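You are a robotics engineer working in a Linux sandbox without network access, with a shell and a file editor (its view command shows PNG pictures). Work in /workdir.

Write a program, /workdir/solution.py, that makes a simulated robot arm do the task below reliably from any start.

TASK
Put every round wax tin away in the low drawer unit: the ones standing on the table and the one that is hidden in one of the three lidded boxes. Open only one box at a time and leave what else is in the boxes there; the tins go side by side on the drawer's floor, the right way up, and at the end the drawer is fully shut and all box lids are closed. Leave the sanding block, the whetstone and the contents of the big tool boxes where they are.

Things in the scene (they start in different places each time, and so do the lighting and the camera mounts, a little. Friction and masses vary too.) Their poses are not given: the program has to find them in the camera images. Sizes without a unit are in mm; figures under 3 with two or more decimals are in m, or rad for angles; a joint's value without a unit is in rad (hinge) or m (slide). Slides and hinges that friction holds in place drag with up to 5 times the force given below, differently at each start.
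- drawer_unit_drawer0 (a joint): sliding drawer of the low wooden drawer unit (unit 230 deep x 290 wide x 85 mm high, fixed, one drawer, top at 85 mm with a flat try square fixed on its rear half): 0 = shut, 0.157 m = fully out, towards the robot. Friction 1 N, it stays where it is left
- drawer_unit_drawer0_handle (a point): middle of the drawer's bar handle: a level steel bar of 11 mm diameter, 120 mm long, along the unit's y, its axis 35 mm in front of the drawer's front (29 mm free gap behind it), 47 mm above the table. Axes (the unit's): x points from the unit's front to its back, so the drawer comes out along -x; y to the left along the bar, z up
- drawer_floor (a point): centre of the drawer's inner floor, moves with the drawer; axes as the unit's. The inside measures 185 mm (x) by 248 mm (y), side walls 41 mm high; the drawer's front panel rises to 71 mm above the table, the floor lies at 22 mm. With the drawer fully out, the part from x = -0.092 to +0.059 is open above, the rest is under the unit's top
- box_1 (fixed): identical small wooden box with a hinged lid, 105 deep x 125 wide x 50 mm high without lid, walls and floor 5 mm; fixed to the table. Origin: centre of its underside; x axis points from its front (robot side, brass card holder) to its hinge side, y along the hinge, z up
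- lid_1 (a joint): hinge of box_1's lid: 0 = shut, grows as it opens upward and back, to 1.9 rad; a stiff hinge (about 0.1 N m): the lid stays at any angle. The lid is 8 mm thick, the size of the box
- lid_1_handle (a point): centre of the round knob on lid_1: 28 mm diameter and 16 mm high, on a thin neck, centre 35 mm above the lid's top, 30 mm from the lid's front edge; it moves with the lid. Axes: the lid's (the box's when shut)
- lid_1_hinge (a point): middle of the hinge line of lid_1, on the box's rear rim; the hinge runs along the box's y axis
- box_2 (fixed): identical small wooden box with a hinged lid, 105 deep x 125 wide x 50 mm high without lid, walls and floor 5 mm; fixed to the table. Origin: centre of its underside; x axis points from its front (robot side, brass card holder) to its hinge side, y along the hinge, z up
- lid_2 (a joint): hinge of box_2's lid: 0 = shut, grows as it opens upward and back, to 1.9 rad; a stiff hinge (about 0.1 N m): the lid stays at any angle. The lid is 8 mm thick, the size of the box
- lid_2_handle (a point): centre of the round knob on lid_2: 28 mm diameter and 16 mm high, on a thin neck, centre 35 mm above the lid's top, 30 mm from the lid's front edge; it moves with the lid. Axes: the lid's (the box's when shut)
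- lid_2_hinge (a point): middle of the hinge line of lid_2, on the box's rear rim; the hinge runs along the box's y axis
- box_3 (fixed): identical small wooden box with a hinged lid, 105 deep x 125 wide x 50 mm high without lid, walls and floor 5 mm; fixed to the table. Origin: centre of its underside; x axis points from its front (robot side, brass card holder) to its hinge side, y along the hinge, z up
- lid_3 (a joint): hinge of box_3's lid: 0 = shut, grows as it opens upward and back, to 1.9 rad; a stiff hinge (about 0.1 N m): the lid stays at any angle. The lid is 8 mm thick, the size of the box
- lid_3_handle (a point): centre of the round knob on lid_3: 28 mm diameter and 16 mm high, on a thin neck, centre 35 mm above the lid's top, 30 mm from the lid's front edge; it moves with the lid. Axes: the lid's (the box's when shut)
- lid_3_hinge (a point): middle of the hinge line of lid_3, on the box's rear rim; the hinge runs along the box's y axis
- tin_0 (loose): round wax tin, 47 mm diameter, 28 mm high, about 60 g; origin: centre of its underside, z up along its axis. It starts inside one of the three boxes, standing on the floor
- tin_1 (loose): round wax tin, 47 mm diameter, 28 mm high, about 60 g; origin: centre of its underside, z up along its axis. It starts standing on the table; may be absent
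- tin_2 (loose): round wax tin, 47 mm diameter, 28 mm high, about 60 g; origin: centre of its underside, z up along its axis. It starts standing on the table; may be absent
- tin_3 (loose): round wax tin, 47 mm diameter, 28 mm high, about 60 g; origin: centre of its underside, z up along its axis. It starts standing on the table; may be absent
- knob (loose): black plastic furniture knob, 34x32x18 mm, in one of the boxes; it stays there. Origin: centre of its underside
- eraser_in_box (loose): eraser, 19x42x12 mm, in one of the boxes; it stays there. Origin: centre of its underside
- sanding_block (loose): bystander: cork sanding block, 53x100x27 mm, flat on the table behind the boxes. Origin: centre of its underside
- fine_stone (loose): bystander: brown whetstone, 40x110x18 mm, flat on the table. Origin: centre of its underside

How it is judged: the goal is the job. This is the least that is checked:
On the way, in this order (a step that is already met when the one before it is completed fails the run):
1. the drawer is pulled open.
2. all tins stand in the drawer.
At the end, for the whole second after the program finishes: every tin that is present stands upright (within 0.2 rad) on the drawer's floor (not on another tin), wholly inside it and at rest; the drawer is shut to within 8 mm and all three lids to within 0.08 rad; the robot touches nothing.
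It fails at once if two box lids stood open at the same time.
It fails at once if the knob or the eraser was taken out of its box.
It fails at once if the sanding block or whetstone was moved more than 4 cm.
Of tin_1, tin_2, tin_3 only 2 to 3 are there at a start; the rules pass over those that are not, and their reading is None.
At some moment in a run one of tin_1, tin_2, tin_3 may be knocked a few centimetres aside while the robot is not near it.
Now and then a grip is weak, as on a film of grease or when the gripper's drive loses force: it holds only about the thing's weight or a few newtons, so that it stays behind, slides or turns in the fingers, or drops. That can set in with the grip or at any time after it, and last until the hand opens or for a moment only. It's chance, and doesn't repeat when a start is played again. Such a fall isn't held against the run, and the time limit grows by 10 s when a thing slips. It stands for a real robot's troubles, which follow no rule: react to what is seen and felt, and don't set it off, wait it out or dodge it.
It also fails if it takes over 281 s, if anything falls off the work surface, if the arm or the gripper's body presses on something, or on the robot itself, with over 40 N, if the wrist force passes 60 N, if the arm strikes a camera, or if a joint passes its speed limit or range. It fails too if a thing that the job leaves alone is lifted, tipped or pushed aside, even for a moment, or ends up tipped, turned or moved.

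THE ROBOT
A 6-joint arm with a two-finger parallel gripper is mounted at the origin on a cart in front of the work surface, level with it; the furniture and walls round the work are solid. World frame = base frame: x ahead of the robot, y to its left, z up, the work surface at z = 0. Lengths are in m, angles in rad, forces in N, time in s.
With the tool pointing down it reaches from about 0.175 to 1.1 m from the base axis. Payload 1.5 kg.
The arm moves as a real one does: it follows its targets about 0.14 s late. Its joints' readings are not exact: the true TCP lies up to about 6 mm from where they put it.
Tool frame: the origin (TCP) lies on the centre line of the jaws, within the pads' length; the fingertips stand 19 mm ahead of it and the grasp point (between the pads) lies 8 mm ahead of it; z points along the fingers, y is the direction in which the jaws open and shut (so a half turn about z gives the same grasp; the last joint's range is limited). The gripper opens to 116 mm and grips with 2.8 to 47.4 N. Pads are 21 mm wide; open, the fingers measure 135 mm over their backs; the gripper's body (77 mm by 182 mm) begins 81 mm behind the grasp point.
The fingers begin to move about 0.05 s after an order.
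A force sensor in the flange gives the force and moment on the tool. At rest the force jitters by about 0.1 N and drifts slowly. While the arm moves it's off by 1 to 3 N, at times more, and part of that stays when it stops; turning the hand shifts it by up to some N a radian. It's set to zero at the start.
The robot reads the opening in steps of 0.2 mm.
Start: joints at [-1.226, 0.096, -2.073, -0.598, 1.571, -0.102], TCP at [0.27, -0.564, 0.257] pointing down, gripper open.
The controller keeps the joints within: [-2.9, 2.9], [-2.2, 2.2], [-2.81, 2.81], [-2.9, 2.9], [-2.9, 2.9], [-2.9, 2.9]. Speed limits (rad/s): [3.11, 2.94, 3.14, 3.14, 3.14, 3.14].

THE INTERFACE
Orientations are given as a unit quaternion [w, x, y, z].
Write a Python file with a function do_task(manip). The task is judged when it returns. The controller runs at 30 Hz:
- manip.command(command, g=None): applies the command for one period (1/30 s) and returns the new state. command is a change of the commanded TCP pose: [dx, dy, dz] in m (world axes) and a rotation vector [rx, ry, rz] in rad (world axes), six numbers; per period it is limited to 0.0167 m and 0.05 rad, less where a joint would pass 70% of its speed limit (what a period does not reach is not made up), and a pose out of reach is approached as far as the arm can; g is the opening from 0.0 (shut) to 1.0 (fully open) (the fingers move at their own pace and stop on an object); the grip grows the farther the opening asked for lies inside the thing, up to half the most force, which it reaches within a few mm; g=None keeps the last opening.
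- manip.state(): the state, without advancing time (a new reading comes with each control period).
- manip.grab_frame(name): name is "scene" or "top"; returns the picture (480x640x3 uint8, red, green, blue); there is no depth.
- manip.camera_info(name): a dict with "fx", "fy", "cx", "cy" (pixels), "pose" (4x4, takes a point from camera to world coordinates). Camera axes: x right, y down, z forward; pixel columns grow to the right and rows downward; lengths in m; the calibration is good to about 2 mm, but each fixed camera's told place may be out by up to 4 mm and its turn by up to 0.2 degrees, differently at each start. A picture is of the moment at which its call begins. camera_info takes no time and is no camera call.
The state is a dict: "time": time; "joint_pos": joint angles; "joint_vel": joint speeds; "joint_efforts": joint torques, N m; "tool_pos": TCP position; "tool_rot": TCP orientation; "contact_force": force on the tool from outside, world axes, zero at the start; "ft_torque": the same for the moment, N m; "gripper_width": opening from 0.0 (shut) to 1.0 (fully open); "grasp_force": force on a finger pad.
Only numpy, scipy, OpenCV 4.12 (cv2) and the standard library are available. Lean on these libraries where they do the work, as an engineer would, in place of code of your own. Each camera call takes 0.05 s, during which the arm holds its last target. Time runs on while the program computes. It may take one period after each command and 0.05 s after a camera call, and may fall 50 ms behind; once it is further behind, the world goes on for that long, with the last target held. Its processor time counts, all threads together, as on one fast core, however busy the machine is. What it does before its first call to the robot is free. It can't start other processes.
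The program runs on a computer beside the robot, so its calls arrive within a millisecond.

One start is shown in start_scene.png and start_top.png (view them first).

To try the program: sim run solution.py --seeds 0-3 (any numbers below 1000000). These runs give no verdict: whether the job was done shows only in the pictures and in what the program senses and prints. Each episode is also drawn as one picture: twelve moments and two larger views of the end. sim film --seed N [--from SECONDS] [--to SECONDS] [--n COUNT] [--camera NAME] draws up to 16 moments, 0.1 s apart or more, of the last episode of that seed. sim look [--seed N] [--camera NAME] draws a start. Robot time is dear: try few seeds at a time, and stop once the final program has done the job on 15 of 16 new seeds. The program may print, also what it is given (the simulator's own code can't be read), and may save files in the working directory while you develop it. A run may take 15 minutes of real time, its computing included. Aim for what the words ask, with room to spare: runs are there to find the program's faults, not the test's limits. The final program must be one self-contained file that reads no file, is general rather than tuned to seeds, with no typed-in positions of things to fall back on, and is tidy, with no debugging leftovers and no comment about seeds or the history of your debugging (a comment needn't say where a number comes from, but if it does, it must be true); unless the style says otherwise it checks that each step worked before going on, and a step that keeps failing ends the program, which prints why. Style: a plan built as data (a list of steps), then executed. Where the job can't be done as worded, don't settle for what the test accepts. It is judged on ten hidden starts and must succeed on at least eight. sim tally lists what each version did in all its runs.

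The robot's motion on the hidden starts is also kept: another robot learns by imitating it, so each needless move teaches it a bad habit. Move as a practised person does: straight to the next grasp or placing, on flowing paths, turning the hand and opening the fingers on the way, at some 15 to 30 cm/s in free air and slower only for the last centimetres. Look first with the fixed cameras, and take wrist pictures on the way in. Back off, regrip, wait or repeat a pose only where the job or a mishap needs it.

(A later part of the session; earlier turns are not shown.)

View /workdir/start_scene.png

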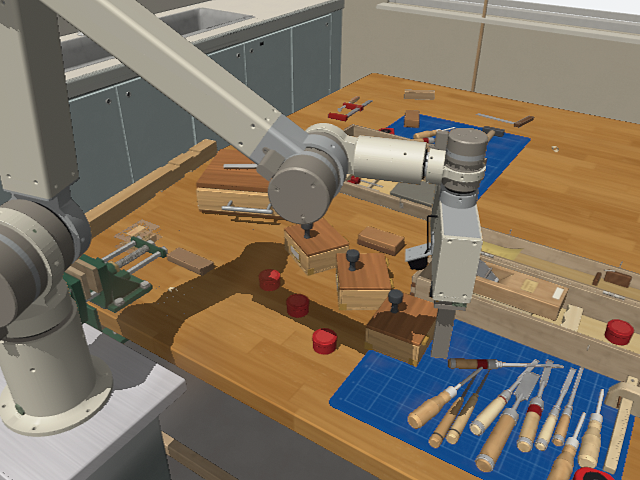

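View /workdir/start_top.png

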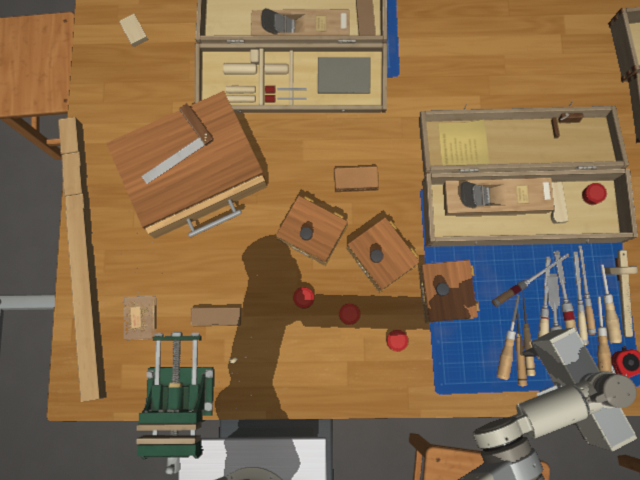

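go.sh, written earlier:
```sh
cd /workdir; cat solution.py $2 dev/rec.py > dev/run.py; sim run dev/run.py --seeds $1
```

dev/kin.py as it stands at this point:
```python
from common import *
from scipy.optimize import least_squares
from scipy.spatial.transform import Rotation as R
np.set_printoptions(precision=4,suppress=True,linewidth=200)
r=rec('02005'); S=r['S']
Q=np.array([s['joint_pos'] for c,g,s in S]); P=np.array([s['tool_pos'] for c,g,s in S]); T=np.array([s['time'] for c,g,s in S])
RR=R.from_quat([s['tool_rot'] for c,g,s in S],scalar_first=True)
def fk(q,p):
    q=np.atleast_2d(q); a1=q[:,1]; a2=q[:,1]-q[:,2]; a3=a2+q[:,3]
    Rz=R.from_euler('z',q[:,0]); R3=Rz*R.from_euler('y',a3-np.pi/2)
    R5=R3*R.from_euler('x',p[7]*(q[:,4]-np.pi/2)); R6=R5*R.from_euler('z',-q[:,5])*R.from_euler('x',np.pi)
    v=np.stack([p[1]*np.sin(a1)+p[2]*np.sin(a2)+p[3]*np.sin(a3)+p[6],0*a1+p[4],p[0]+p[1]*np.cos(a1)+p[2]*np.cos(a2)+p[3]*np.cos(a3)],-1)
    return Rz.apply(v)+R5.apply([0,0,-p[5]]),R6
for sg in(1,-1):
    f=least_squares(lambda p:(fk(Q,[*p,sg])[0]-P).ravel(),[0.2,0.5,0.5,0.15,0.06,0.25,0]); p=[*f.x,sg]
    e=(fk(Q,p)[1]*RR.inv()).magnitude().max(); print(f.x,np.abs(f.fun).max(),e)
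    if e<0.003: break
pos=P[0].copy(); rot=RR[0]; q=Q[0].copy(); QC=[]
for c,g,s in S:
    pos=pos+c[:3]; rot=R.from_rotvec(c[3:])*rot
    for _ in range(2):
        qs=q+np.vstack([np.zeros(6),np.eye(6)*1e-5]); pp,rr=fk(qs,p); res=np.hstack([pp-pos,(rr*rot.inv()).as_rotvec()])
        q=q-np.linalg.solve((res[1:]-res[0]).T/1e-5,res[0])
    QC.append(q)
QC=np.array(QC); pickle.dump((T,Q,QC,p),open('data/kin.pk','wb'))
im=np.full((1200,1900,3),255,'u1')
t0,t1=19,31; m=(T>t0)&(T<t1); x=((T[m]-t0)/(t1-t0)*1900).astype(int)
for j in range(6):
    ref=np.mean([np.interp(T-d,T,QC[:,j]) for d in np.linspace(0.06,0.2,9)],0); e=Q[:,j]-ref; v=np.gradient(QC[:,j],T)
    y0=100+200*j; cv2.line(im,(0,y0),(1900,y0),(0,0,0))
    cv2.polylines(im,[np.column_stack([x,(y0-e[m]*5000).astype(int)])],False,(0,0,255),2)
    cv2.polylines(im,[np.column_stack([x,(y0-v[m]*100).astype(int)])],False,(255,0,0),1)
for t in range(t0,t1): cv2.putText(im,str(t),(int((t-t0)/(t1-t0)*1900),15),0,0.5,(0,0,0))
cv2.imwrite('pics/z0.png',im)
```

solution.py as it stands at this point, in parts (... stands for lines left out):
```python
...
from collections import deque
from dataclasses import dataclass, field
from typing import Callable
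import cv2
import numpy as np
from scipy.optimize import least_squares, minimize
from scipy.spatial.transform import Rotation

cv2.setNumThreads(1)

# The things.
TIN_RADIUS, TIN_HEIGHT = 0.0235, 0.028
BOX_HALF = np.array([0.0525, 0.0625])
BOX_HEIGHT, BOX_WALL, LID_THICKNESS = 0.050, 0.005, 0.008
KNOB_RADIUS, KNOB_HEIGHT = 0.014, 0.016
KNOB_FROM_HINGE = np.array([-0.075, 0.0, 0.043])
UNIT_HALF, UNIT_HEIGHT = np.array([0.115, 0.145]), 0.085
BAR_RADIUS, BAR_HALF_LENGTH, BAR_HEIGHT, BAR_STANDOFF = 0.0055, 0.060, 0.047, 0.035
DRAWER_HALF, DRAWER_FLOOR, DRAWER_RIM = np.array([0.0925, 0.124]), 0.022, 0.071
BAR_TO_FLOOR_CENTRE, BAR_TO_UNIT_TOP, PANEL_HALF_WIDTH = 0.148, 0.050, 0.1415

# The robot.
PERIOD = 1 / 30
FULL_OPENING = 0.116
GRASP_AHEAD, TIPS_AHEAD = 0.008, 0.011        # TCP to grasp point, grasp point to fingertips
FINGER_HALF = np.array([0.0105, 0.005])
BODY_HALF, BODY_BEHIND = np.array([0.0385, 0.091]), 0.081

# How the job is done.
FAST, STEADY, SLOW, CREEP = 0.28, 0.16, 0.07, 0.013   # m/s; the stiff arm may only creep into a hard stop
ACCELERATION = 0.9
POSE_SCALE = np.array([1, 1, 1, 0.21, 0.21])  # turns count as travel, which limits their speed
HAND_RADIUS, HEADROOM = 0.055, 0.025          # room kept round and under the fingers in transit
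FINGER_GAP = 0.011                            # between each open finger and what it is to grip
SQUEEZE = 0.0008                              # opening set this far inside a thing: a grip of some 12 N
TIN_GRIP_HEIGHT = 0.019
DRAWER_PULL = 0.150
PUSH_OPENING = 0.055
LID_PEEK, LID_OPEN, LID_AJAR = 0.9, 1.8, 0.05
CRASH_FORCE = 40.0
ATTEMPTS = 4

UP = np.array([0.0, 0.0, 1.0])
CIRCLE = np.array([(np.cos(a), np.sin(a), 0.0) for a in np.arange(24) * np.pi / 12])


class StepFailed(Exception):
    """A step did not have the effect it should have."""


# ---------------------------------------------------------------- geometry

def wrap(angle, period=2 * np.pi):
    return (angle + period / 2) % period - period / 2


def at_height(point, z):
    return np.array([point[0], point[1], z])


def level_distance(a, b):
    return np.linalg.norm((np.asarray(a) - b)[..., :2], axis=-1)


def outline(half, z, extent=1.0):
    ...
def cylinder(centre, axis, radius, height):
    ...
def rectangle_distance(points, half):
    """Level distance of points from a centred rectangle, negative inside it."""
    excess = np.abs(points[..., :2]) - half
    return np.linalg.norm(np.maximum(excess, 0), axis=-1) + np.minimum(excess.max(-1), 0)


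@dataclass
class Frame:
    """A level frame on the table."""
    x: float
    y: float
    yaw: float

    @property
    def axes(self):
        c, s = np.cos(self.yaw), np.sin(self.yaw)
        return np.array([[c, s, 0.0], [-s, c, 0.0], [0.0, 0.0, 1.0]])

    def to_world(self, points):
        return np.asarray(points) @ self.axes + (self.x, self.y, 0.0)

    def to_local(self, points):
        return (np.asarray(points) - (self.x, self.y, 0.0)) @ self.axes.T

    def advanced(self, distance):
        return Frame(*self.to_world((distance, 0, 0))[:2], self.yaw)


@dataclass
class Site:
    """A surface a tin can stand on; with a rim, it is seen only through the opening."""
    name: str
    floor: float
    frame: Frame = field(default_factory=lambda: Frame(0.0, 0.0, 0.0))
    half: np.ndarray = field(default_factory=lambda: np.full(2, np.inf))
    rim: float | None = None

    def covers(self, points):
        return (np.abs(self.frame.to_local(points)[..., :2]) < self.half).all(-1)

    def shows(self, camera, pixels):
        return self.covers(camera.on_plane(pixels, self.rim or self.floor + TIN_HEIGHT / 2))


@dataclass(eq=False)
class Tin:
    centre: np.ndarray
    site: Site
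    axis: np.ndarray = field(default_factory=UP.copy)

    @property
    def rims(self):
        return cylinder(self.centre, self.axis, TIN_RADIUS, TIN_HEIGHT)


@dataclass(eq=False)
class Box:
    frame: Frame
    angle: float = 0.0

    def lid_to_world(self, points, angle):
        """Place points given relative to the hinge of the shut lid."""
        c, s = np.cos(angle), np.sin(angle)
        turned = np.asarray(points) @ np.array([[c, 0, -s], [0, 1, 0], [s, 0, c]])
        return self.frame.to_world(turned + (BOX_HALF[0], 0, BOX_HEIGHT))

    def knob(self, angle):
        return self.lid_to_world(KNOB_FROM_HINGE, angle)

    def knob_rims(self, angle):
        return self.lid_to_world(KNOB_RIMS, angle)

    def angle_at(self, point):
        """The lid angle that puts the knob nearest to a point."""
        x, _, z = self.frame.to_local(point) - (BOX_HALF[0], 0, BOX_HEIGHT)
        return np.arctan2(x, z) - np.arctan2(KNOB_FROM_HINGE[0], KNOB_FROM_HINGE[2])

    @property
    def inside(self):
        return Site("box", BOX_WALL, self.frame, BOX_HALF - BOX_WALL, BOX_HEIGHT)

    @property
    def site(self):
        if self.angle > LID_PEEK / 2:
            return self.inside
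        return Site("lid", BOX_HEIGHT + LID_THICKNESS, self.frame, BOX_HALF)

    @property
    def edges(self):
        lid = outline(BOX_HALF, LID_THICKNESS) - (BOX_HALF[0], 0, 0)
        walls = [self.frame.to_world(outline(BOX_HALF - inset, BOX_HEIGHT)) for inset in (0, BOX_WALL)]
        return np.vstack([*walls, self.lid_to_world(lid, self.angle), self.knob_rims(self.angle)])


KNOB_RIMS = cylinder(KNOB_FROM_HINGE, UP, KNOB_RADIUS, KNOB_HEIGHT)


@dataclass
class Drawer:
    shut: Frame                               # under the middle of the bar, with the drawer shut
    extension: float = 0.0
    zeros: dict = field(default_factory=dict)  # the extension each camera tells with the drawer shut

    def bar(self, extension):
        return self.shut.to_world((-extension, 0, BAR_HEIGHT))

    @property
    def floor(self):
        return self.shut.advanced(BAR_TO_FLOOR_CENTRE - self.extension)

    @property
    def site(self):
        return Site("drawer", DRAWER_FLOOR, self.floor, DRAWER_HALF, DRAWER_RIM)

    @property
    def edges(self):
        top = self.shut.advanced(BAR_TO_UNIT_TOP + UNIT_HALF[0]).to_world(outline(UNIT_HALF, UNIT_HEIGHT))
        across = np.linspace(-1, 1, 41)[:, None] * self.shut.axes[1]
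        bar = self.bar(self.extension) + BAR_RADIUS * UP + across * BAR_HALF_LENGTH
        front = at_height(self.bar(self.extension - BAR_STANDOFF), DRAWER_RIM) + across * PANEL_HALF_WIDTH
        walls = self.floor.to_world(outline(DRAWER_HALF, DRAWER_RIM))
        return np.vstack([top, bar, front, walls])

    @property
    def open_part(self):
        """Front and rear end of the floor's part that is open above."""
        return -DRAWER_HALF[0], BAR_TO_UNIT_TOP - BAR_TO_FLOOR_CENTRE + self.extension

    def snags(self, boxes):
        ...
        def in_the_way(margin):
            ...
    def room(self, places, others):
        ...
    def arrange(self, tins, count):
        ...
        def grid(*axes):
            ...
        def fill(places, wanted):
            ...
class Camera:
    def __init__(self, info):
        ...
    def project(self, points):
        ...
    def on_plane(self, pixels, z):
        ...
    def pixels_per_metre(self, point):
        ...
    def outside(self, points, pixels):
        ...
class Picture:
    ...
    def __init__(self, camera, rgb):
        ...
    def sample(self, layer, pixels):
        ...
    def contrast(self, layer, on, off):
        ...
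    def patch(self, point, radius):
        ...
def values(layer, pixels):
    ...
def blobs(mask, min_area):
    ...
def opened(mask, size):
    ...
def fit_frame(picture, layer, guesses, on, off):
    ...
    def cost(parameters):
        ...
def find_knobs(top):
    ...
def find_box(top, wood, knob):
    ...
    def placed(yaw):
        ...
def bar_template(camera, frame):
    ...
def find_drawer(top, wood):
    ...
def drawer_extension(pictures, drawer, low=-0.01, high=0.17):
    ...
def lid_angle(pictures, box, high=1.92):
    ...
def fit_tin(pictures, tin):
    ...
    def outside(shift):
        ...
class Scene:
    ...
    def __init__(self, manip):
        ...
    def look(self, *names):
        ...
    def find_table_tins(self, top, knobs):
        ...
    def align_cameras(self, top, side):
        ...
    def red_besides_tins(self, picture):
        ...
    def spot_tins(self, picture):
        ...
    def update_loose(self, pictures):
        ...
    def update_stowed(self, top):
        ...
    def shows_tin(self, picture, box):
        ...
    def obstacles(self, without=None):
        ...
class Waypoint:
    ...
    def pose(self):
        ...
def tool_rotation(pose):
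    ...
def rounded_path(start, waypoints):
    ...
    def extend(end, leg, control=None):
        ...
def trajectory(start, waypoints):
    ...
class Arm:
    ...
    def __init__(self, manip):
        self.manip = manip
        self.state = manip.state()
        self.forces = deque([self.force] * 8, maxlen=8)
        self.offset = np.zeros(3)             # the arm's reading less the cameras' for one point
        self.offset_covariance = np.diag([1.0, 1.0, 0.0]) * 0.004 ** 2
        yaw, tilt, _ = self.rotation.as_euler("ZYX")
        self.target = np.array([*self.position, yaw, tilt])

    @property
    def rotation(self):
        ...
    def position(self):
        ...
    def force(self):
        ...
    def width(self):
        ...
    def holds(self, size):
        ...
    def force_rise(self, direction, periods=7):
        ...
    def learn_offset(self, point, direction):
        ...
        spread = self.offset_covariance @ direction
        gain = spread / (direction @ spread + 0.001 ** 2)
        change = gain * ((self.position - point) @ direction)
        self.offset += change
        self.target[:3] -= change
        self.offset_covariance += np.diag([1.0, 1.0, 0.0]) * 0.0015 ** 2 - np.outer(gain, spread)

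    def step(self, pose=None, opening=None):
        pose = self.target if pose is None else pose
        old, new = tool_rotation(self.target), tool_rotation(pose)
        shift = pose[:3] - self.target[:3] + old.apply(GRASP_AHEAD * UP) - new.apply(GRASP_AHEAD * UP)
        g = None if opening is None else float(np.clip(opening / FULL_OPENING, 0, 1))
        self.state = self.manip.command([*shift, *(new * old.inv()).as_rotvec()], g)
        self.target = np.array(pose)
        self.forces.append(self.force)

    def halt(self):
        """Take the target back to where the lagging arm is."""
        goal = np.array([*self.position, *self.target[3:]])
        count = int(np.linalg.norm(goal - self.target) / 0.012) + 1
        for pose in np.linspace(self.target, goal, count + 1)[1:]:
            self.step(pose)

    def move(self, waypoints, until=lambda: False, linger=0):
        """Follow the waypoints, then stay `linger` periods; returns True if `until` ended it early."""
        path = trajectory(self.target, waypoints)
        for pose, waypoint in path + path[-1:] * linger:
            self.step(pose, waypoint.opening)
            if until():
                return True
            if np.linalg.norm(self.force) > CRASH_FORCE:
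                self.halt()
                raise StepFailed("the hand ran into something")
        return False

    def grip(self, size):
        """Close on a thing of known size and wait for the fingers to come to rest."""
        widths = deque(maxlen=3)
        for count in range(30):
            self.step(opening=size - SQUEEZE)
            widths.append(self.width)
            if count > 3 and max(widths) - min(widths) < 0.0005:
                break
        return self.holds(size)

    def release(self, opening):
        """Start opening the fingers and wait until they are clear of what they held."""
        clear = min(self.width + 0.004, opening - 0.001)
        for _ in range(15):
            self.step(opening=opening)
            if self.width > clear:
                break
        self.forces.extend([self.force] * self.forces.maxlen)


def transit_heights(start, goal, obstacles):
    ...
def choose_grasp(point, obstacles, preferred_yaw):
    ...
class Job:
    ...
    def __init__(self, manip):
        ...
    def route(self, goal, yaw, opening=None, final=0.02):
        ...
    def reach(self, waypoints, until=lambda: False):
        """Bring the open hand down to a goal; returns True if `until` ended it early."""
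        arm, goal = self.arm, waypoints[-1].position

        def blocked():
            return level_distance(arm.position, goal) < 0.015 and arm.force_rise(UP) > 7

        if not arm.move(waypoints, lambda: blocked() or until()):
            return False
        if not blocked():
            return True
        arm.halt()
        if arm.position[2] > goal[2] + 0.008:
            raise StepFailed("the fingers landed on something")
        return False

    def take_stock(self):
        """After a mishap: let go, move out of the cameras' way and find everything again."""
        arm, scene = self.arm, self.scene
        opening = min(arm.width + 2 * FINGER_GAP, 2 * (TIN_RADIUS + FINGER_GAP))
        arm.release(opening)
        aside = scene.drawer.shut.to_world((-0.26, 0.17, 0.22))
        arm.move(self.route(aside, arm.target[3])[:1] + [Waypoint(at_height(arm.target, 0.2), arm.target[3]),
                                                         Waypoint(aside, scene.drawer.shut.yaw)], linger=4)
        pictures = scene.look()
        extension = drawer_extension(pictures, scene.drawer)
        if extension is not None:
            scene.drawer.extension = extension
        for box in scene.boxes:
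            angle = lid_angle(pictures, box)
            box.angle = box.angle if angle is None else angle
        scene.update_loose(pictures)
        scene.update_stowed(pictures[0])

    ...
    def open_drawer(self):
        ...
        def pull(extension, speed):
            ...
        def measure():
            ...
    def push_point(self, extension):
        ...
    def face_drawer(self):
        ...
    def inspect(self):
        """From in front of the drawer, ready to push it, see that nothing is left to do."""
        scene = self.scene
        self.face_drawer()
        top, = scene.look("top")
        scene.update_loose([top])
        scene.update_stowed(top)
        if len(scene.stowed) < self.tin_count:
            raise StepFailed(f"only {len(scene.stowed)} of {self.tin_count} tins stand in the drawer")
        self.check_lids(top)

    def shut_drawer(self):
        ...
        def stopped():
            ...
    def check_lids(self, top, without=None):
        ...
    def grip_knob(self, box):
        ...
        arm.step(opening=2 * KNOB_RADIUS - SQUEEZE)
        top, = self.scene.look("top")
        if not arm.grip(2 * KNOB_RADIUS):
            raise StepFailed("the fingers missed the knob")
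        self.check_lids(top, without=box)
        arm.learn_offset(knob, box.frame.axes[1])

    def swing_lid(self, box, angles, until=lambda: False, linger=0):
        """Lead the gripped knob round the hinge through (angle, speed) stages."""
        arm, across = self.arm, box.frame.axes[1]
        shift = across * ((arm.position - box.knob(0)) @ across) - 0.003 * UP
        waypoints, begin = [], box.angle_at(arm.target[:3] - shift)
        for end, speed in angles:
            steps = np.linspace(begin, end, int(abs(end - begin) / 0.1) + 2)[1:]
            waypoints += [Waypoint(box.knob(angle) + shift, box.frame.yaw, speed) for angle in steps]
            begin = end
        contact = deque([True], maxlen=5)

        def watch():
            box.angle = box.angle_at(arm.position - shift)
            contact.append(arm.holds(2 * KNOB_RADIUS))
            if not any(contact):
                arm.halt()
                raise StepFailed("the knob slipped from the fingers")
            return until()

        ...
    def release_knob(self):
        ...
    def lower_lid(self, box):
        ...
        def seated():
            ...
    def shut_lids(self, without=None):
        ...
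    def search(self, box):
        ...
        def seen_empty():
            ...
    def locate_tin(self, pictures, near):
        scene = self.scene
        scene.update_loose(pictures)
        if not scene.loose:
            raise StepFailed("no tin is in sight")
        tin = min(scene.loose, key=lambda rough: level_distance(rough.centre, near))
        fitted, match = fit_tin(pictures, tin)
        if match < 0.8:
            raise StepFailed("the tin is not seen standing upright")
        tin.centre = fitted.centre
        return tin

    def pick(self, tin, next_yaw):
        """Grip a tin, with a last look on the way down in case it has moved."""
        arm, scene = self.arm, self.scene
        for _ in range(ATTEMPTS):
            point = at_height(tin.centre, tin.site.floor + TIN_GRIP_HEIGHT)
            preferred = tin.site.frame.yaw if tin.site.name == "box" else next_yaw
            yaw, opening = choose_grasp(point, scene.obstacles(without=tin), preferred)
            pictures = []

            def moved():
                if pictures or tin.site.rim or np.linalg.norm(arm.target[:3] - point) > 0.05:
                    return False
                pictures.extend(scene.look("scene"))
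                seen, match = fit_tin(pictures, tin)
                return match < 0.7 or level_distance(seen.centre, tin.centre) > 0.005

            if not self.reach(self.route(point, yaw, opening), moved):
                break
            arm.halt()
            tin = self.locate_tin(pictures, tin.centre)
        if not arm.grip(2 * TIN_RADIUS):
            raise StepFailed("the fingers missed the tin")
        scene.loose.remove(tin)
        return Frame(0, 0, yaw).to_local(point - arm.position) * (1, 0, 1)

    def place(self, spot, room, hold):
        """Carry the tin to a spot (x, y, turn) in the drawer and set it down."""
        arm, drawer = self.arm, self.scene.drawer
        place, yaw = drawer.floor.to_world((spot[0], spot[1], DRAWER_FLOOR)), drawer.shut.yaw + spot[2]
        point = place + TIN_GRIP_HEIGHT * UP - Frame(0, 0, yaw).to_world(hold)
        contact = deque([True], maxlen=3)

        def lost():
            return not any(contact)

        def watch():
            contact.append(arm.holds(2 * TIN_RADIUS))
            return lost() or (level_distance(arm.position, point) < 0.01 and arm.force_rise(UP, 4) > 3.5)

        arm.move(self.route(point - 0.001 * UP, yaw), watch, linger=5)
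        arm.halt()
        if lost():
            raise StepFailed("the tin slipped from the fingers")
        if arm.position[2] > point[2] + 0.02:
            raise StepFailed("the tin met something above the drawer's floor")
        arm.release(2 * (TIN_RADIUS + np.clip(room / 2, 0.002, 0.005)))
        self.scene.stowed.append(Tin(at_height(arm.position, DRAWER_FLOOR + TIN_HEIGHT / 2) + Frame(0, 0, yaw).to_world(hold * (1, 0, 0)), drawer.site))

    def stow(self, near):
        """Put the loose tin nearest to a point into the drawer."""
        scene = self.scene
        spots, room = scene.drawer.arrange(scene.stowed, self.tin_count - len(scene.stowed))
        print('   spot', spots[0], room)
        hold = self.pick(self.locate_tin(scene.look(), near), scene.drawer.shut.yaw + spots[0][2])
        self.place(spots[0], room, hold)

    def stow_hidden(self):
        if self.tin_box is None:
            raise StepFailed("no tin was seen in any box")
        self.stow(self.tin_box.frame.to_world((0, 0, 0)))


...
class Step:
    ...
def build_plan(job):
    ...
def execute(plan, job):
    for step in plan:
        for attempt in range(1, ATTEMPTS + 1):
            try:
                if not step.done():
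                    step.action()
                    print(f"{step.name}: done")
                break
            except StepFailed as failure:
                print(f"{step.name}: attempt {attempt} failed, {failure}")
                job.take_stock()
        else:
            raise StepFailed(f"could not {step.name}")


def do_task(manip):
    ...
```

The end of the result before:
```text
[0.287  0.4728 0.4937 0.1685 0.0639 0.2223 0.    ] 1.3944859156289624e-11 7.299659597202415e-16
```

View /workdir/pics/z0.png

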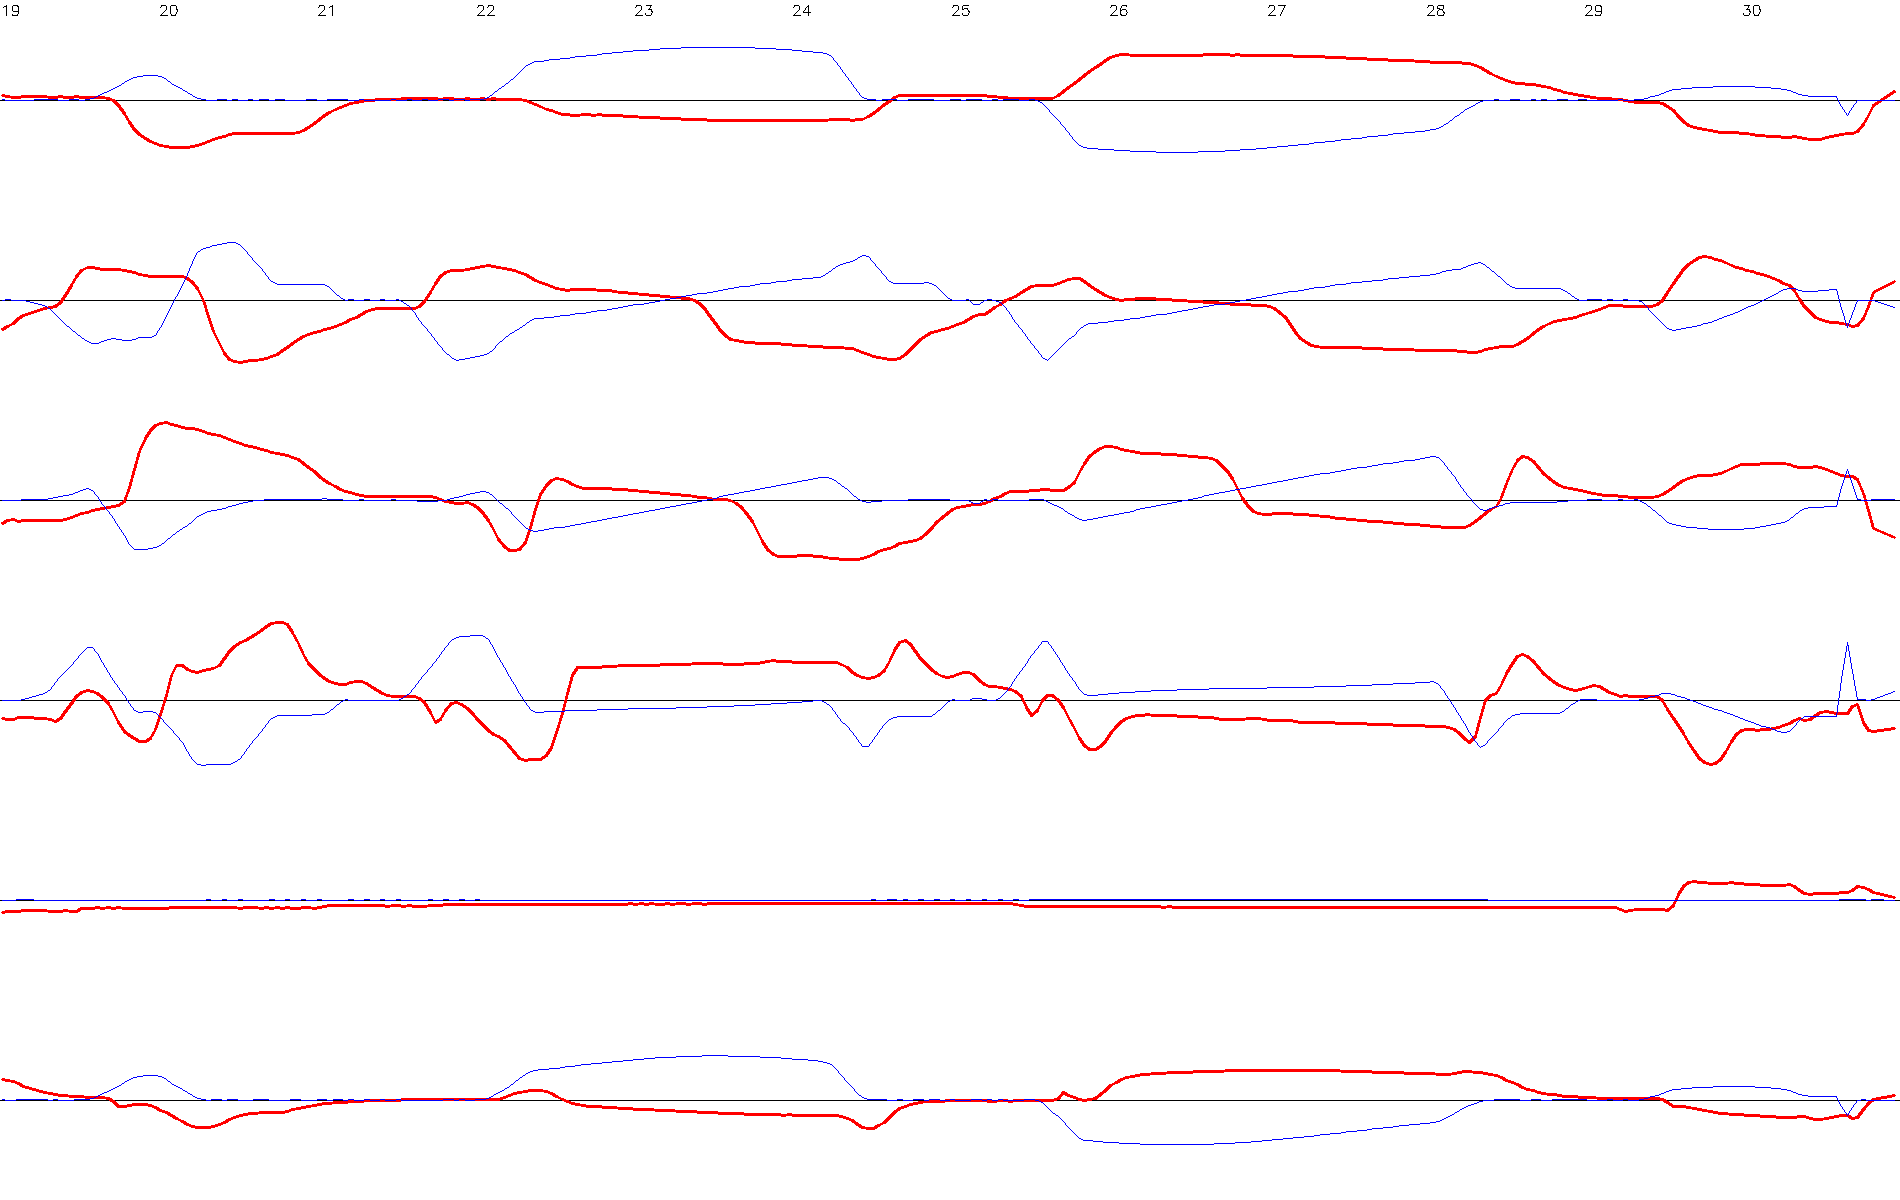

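```bash
cd /workdir; python3 - <<'E'
import pickle,numpy as np
T,Q,QC,p=pickle.load(open('data/kin.pk','rb'))
ok=np.array([i for i in range(14,len(T)) if T[i]-T[i-13]<13.2/30])
for j in (0,5):
    A=np.array([[QC[i-k,j]-QC[i-k-1,j]-(QC[i-k-1,j]-QC[i-k-2,j]) for k in range(10)] for i in ok]); b=(Q[ok,j]-2*Q[ok-1,j]+Q[ok-2,j])
    w=np.linalg.lstsq(A,b,rcond=None)[0]; print(w.round(2),w.sum())
s=open('solution.py').read()
def sub(a,b,new):
    global s
    i=s.index(a); j=s.index(b,i); s=s[:i]+new+s[j:]
def rep(a,b):
    global s
    assert s.count(a)==1,(a,s.count(a)); s=s.replace(a,b)
rep("TIN_RADIUS, TIN_HEIGHT = 0.0235, 0.028\n","TIN_RADIUS, TIN_HEIGHT = 0.0235, 0.028\nTIN_WIDTH = 0.0463                            # as the fingers measure it\n")
rep("DRAWER_HALF, DRAWER_FLOOR, DRAWER_RIM = np.array([0.0925, 0.124]), 0.022, 0.071","DRAWER_HALF, DRAWER_FLOOR, DRAWER_WALLS, DRAWER_RIM = np.array([0.0925, 0.124]), 0.022, 0.063, 0.071")
rep("BODY_HALF, BODY_BEHIND = np.array([0.0385, 0.091]), 0.081\n","BODY_HALF, BODY_BEHIND = np.array([0.0385, 0.091]), 0.081\nLAGS = np.linspace(0.06, 0.21, 6)             # s; the arm is at about the mean of its targets of so long ago\n")
rep("SQUEEZE = 0.0008                              # opening set this far inside a thing: a grip of some 12 N","SQUEEZE, LEAST_GRIP = 0.0008, 7.0              # a light grip lets the thing slide before forces grow")
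rep("ATTEMPTS = 4","ATTEMPTS = 5")
rep('''should have."""

''','''should have."""


class Slipped(StepFailed):
    """A thing left the fingers; `found` looks for it in a set of pictures and tells whether it is there."""

    def __init__(self, message, found):
        super().__init__(message)
        self.found = found

''')
sub("        front = at_height(self.bar(","    @property\n    def open_part",'''        panel = [at_height(self.bar(self.extension - face), DRAWER_RIM) + across * PANEL_HALF_WIDTH
                 for face in (BAR_STANDOFF, BAR_TO_UNIT_TOP)]
        walls = self.floor.to_world(outline(DRAWER_HALF, DRAWER_WALLS))
        return np.vstack([top, bar, *panel, walls])

''')
rep('''        self.target = np.array([*self.position, yaw, tilt])
''','''        self.target = np.array([*self.position, yaw, tilt])
        self.trim = np.zeros(3)               # added to the target to offset the joints' friction
        self.sent = deque([(self.state["time"], *self.position)], maxlen=12)
''')
sub("    def step(self, pose=None","    def halt",'''    def stray(self):
        """How far, sideways, the arm is from where its lag alone would put it."""
        times, *coordinates = np.array(self.sent).T
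        expected = [np.interp(self.state["time"] - LAGS, times, column).mean() for column in coordinates]
        return at_height(self.position + self.offset - expected, 0.0)

    def step(self, pose=None, opening=None, steer=False):
        """Command one period; `steer` corrects for straying and is only for free air."""
        pose = self.target if pose is None else pose
        change = 0.4 * ((-0.7 * self.stray() if steer else 0.0) - self.trim)
        old, new = tool_rotation(self.target), tool_rotation(pose)
        shift = pose[:3] - self.target[:3] + change + old.apply(GRASP_AHEAD * UP) - new.apply(GRASP_AHEAD * UP)
        g = None if opening is None else float(np.clip(opening / FULL_OPENING, 0, 1))
        self.state = self.manip.command([*shift, *(new * old.inv()).as_rotvec()], g)
        self.target, self.trim = np.array(pose), self.trim + change
        self.sent.append((self.state["time"], *(self.target[:3] + self.trim + self.offset)))
        self.forces.append(self.force)

''')
rep("until=lambda: False, linger=0):\n        \"\"\"Follow","until=lambda: False, linger=0, steer=False):\n        \"\"\"Follow")
rep("self.step(pose, waypoint.opening)","self.step(pose, waypoint.opening, steer)")
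sub("    def grip(self, size):","    def release(",'''    def grip(self, size):
        """Close lightly on a thing of known size; returns whether it is there."""
        opening, widths = size - SQUEEZE, deque(maxlen=3)
        for count in range(30):
            self.step(opening=opening)
            widths.append(self.width)
            if self.width < size + 0.0006 and self.state["grasp_force"] > LEAST_GRIP:
                break
            if count > 3 and max(widths) - min(widths) < 0.0002:
                if self.state["grasp_force"] > LEAST_GRIP or opening < size - 0.003:
                    break
                opening -= 0.0003
        return self.holds(size)

''')
rep("if not arm.move(waypoints, lambda: blocked() or until()):","if not arm.move(waypoints, lambda: blocked() or until(), steer=True):")
sub("    def take_stock(self):","        pictures = scene.look()\n        extension",'''    def recover(self, failure):
        """Let go and look for what slipped; if that is not enough, step aside and take stock."""
        arm, scene = self.arm, self.scene
        arm.release(min(arm.width + FINGER_GAP, 2 * (TIN_RADIUS + FINGER_GAP)))
        aside = scene.drawer.shut.to_world((-0.26, 0.17, 0.22))
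        rise = self.route(aside, arm.target[3])[0]
        if isinstance(failure, Slipped):
            rise.position[2] = transit_heights(arm.target[:3], arm.target[:3], scene.obstacles())[0]
            arm.move([rise], linger=6)
            if failure.found(scene.look()):
                return
        arm.move(self.route(aside, scene.drawer.shut.yaw - np.pi / 4)[:1] + [Waypoint(aside, scene.drawer.shut.yaw - np.pi / 4)], linger=4)
        self.take_stock()

    def take_stock(self):
        scene = self.scene
''')
rep('''        scene = self.scene
        self.face_drawer()
''','''        scene = self.scene
        while len(scene.stowed) < self.tin_count:
            self.stow(self.arm.position)
        self.shut_lids()
        self.face_drawer()
''')
rep('''        def watch():
            box.angle =''','''        def found(pictures):
            angle = lid_angle(pictures[1:], box)
            if angle is None or abs(angle - box.angle) > 0.7:
                return False
            box.angle = angle
            return True

        def watch():
            box.angle =''')
rep('raise StepFailed("the knob slipped from the fingers")','raise Slipped("the knob slipped from the fingers", found)')
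rep("if not arm.grip(2 * TIN_RADIUS):","if not arm.grip(TIN_WIDTH):")
sub("    def place(self, spot","    def stow_hidden",'''    def dropped_tin_found(self, pictures):
        """Whether all tins that are not in the drawer are in sight."""
        self.scene.update_loose(pictures)
        return len(self.scene.loose) == self.tin_count - len(self.scene.stowed)

    def lower_tin(self, waypoints):
        """Carry the tin along the waypoints until they end or it meets something."""
        arm, goal = self.arm, waypoints[-1].position
        contact = deque([True], maxlen=3)

        def watch():
            contact.append(arm.holds(TIN_WIDTH))
            descending = level_distance(arm.position, goal) < 0.012 and arm.position[2] < UNIT_HEIGHT + 0.03
            return not any(contact) or (descending and arm.force_rise(UP, 4) > 3.5)

        arm.move(waypoints, watch, linger=4, steer=True)
        arm.halt()
        if not any(contact):
            raise Slipped("the tin slipped from the fingers", self.dropped_tin_found)

    def place(self, spot, room, hold):
        """Set the tin down at a spot (x, y, turn) in the drawer, edging away from whatever it lands on."""
        arm, scene, drawer = self.arm, self.scene, self.scene.drawer
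        yaw = drawer.shut.yaw + spot[2]
        hold = Frame(0, 0, yaw).to_world(hold)
        point = drawer.floor.to_world((spot[0], spot[1], DRAWER_FLOOR + TIN_GRIP_HEIGHT - 0.001)) - hold
        tight = room < 0.008
        waypoints = self.route(point, yaw, final=UNIT_HEIGHT - DRAWER_FLOOR + 0.012 if tight else 0.03)
        for _ in range(ATTEMPTS):
            self.lower_tin(waypoints)
            underside = DRAWER_FLOOR + arm.position[2] - point[2]
            if underside < DRAWER_FLOOR + 0.016:
                break
            edges = scene.obstacles()
            edges = edges[np.abs(edges[:, 2] - underside - 0.004) < 0.007]
            away = at_height(arm.position - min(edges, key=lambda e: level_distance(e, arm.position)), 0)
            point = point + away / np.linalg.norm(away) * np.clip(room, 0.001, 0.003)
            above = arm.position[2] + 0.005
            waypoints = [Waypoint(at_height(arm.position, above), yaw, SLOW),
                         Waypoint(at_height(point, above), yaw, CREEP), Waypoint(point, yaw, SLOW / 2)]
        else:
            raise StepFailed("the tin would not go into the drawer")
        arm.release(TIN_WIDTH + np.clip(room, 0.003, 0.01))
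        scene.stowed.append(Tin(at_height(arm.position + hold, DRAWER_FLOOR + TIN_HEIGHT / 2), drawer.site))

    def stow(self, near):
        """Put the loose tin nearest to a point into the drawer."""
        scene = self.scene
        spots, room = scene.drawer.arrange(scene.stowed, self.tin_count - len(scene.stowed))
        if room < 0:
            raise StepFailed(f"the drawer, which is {scene.drawer.extension * 1000:.0f} mm out, leaves no room for the tin")
        hold = self.pick(self.locate_tin(scene.look(), near), scene.drawer.shut.yaw + spots[0][2])
        self.place(spots[0], room, hold)

''')
rep("                job.take_stock()","                job.recover(failure)")
open('solution.py','w').write(s)
E
cat >> dev/log.py <<'E'
_pl=Job.place
def _p(s,spot,room,hold):
    print('   spot',spot,'room %.1f ext %.1f'%(room*1000,s.scene.drawer.extension*1000),'hold',hold*1000,'grip %.1f'%s.arm.state['grasp_force']); _pl(s,spot,room,hold)
Job.place=_p
E
bash dev/go.sh 3-6 dev/log.py
```

```text
[-0.01  0.08  0.16  0.16  0.2   0.15  0.14  0.07  0.05  0.01] 1.0134732761054703
[0.03 0.13 0.16 0.14 0.19 0.14 0.05 0.06 0.02 0.05] 0.9827910236676346
seed 3: ran (46.87 s, 0.12 s of it while the program computed)
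  peaks (forces smoothed over 0.04 s; joint_speed as a share of its limit): {'wrist_N': 29.1, 'joint_speed': 0.37}
  printed:
      0.00 /workdir/data/s97344.pkl
      4.12    resid 5.0 offset [4.41  1.642 0.   ]
      5.97    resid 0.0 offset [4.41  1.642 0.   ]
      6.15 open the drawer: done
      8.40    resid -2.2 offset [ 4.909 -0.936  0.   ]
     10.38 search box 1: done
     12.27    resid -2.4 offset [ 2.781 -1.234  0.   ]
     13.72 search box 2: done
     13.72    grasp [ 0.555 -0.294  0.024] turn 0.00 open 0.065
     16.18    spot [-0.049  0.087 -1.571] room 10.2 ext 93.0 hold [ 1.727 -0.    -0.272] grip 8.4
     19.58 put the hidden tin away: done
     23.17    resid -1.5 offset [ 1.751 -1.755  0.   ]
     24.67 shut the box: done
     24.67    grasp [ 0.431 -0.215  0.019] turn 0.00 open 0.069
     26.92    spot [-0.049  0.029 -1.571] room 10.2 ext 93.0 hold [-0.676  0.    -1.117] grip 7.8
     29.75 put tin 2 away: done
     29.75    grasp [ 0.46  -0.102  0.019] turn 0.13 open 0.069
     32.33    spot [-0.049 -0.029 -1.571] room 10.2 ext 93.0 hold [ 0.207  0.    -0.512] grip 11.9
     34.70 put tin 3 away: done
     34.70    grasp [ 0.342 -0.233  0.019] turn 0.00 open 0.069
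     37.85    spot [-0.049 -0.087 -1.571] room 10.2 ext 93.0 hold [-0.325  0.    -1.304] grip 9.9
     40.92 put tin 4 away: done
     42.65    stowed [-52.039 -87.02 ] err [-2.536 -1.118] 0.95
     42.65    stowed [-52.072 -27.695] err [-2.665 -0.558] 0.94
     42.65    stowed [-54.292  28.712] err [-4.478 -1.427] 0.95
     42.65    stowed [-53.4   85.03] err [-1.753 -3.054] 0.92
     42.65 inspect the work: done
     45.37 shut the drawer: done
     45.37 all tins are put away
seed 4: ran (46.23 s, 0.19 s of it while the program computed)
  peaks (forces smoothed over 0.04 s; joint_speed as a share of its limit): {'wrist_N': 28.4, 'joint_speed': 0.36}
  printed:
      0.00 /workdir/data/s72843.pkl
      4.33    resid 6.0 offset [5.466 1.417 0.   ]
      5.47    resid 0.0 offset [5.466 1.417 0.   ]
      5.66 open the drawer: done
      8.07    resid -2.9 offset [ 5.849 -1.81   0.   ]
     10.03 search box 1: done
     11.91    resid -1.0 offset [ 5.016 -1.967  0.   ]
     13.96 search box 2: done
     15.97    resid 0.4 offset [ 5.354 -2.147  0.   ]
     17.43 search box 3: done
     17.43    grasp [ 0.439 -0.424  0.024] turn 0.00 open 0.069
     19.99    spot [-0.022  0.062 -1.571] room 15.0 ext 146.3 hold [ 0.745 -0.    -1.017] grip 8.5
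     23.86 put the hidden tin away: done
     27.91    resid 0.4 offset [ 5.625 -2.181  0.   ]
     29.51 shut the box: done
     29.51    grasp [ 0.411 -0.209  0.019] turn 0.00 open 0.069
     31.96    spot [-0.022  0.    -1.571] room 15.0 ext 146.3 hold [ 1.074  0.    -0.59 ] grip 7.7
     34.83 put tin 2 away: done
     34.83    grasp [ 0.433 -0.092  0.019] turn 0.00 open 0.069
     37.64    spot [-0.022 -0.062 -1.571] room 15.3 ext 146.3 hold [-0.772  0.    -1.031] grip 9.5
     40.01 put tin 3 away: done
     41.77    stowed [-21.293 -63.706] err [ 0.079 -1.815] 0.92
     41.77    stowed [-21.023  -3.495] err [ 0.58  -3.837] 0.92
     41.77    stowed [-23.662  58.818] err [ 0.332 -4.139] 0.9
     41.77 inspect the work: done
     44.73 shut the drawer: done
     44.73 all tins are put away
seed 5: ran (48.01 s, 0.16 s of it while the program computed)
  peaks (forces smoothed over 0.04 s; joint_speed as a share of its limit): {'wrist_N': 26.91, 'joint_speed': 0.36}
  printed:
      0.00 /workdir/data/s02263.pkl
      4.33    resid 3.0 offset [2.703 0.817 0.   ]
      5.47    resid 0.5 offset [3.067 0.927 0.   ]
      5.66 open the drawer: done
      8.01    resid -2.5 offset [ 3.477 -1.974  0.   ]
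      9.96 search box 1: done
     11.84    resid -1.7 offset [ 2.012 -2.14   0.   ]
     13.29 search box 2: done
     13.29    grasp [ 0.524 -0.283  0.024] turn 0.00 open 0.069
     15.66    spot [-0.022  0.089 -1.571] room 12.0 ext 146.7 hold [2.847 0.    0.329] grip 7.1
     19.12 put the hidden tin away: done
     22.74    resid -1.3 offset [ 1.106 -2.556  0.   ]
     24.34 shut the box: done
     24.34    grasp [ 0.408 -0.212  0.019] turn 0.00 open 0.069
     26.59    spot [-0.022  0.03  -1.571] room 12.0 ext 146.7 hold [-0.759  0.    -1.129] grip 8.0
     29.56 put tin 2 away: done
     29.56    grasp [ 0.426 -0.086  0.019] turn 0.00 open 0.069
     32.27    spot [-0.022 -0.03  -1.571] room 12.0 ext 146.7 hold [-0.162  0.    -0.965] grip 8.7
     34.71 put tin 3 away: done
     34.71    grasp [ 0.348 -0.323  0.019] turn 0.00 open 0.069
     38.33    spot [-0.022 -0.089 -1.571] room 12.0 ext 146.7 hold [-1.811 -0.    -1.706] grip 8.1
     41.66 put tin 4 away: done
     43.46    stowed [-23.195 -89.464] err [-1.224 -2.164] 0.91
     43.46    stowed [-21.389 -30.585] err [-0.222 -1.736] 0.9
     43.46    stowed [-21.911  27.368] err [-0.652 -2.797] 0.9
     43.46    stowed [-23.653  85.248] err [ 0.434 -3.367] 0.89
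     43.46 inspect the work: done
     46.51 shut the drawer: done
     46.51 all tins are put away
seed 6: ran (41.05 s, 0.28 s of it while the program computed)
  peaks (forces smoothed over 0.04 s; joint_speed as a share of its limit): {'wrist_N': 26.86, 'joint_speed': 0.37}
  printed:
      0.00 /workdir/data/s01731.pkl
      4.35    resid 0.5 offset [0.447 0.146 0.   ]
      4.47    resid -0.0 offset [0.447 0.146 0.   ]
      4.65 open the drawer: attempt 1 failed, the drawer stuck
      9.42    resid -0.0 offset [0.447 0.146 0.   ]
     11.07    resid 0.5 offset [0.804 0.262 0.   ]
     11.25 open the drawer: done
     13.57    resid -3.3 offset [ 1.559 -3.508  0.   ]
     15.02 search box 1: done
     15.02    grasp [ 0.62  -0.135  0.024] turn 0.00 open 0.065
     17.42    spot [-0.054  0.073 -0.393] room 14.5 ext 81.6 hold [ 3.066 -0.     0.61 ] grip 7.4
     20.15 put the hidden tin away: done
     23.17    resid -1.6 offset [ 1.257 -4.751  0.   ]
     24.67 shut the box: done
     24.67    grasp [ 0.464 -0.028  0.019] turn 0.00 open 0.069
     27.15    spot [-0.054  0.    -0.393] room 14.5 ext 81.6 hold [ 1.497 -0.    -0.636] grip 8.2
     29.45 put tin 2 away: done
     29.45    grasp [ 0.432 -0.204  0.019] turn 0.00 open 0.069
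     32.33    spot [-0.054 -0.073 -0.393] room 14.5 ext 81.6 hold [ 0.862  0.    -0.525] grip 7.0
     34.97 put tin 3 away: done
     36.63    stowed [-54.044 -73.307] err [ 1.191 -1.524] 0.91
     36.63    stowed [-52.844  -1.798] err [ 2.933 -2.187] 0.92
     36.63    stowed [-55.24   73.344] err [ 1.327 -0.3  ] 0.9
     36.63 inspect the work: done
     39.55 shut the drawer: done
     39.55 all tins are put away
seed 3 drawn, picture: /workdir/pics/film_24_3.png
seed 4 drawn, picture: /workdir/pics/film_24_4.png
seed 5 drawn, picture: /workdir/pics/film_24_5.png
seed 6 drawn, picture: /workdir/pics/film_24_6.png
4 run
```

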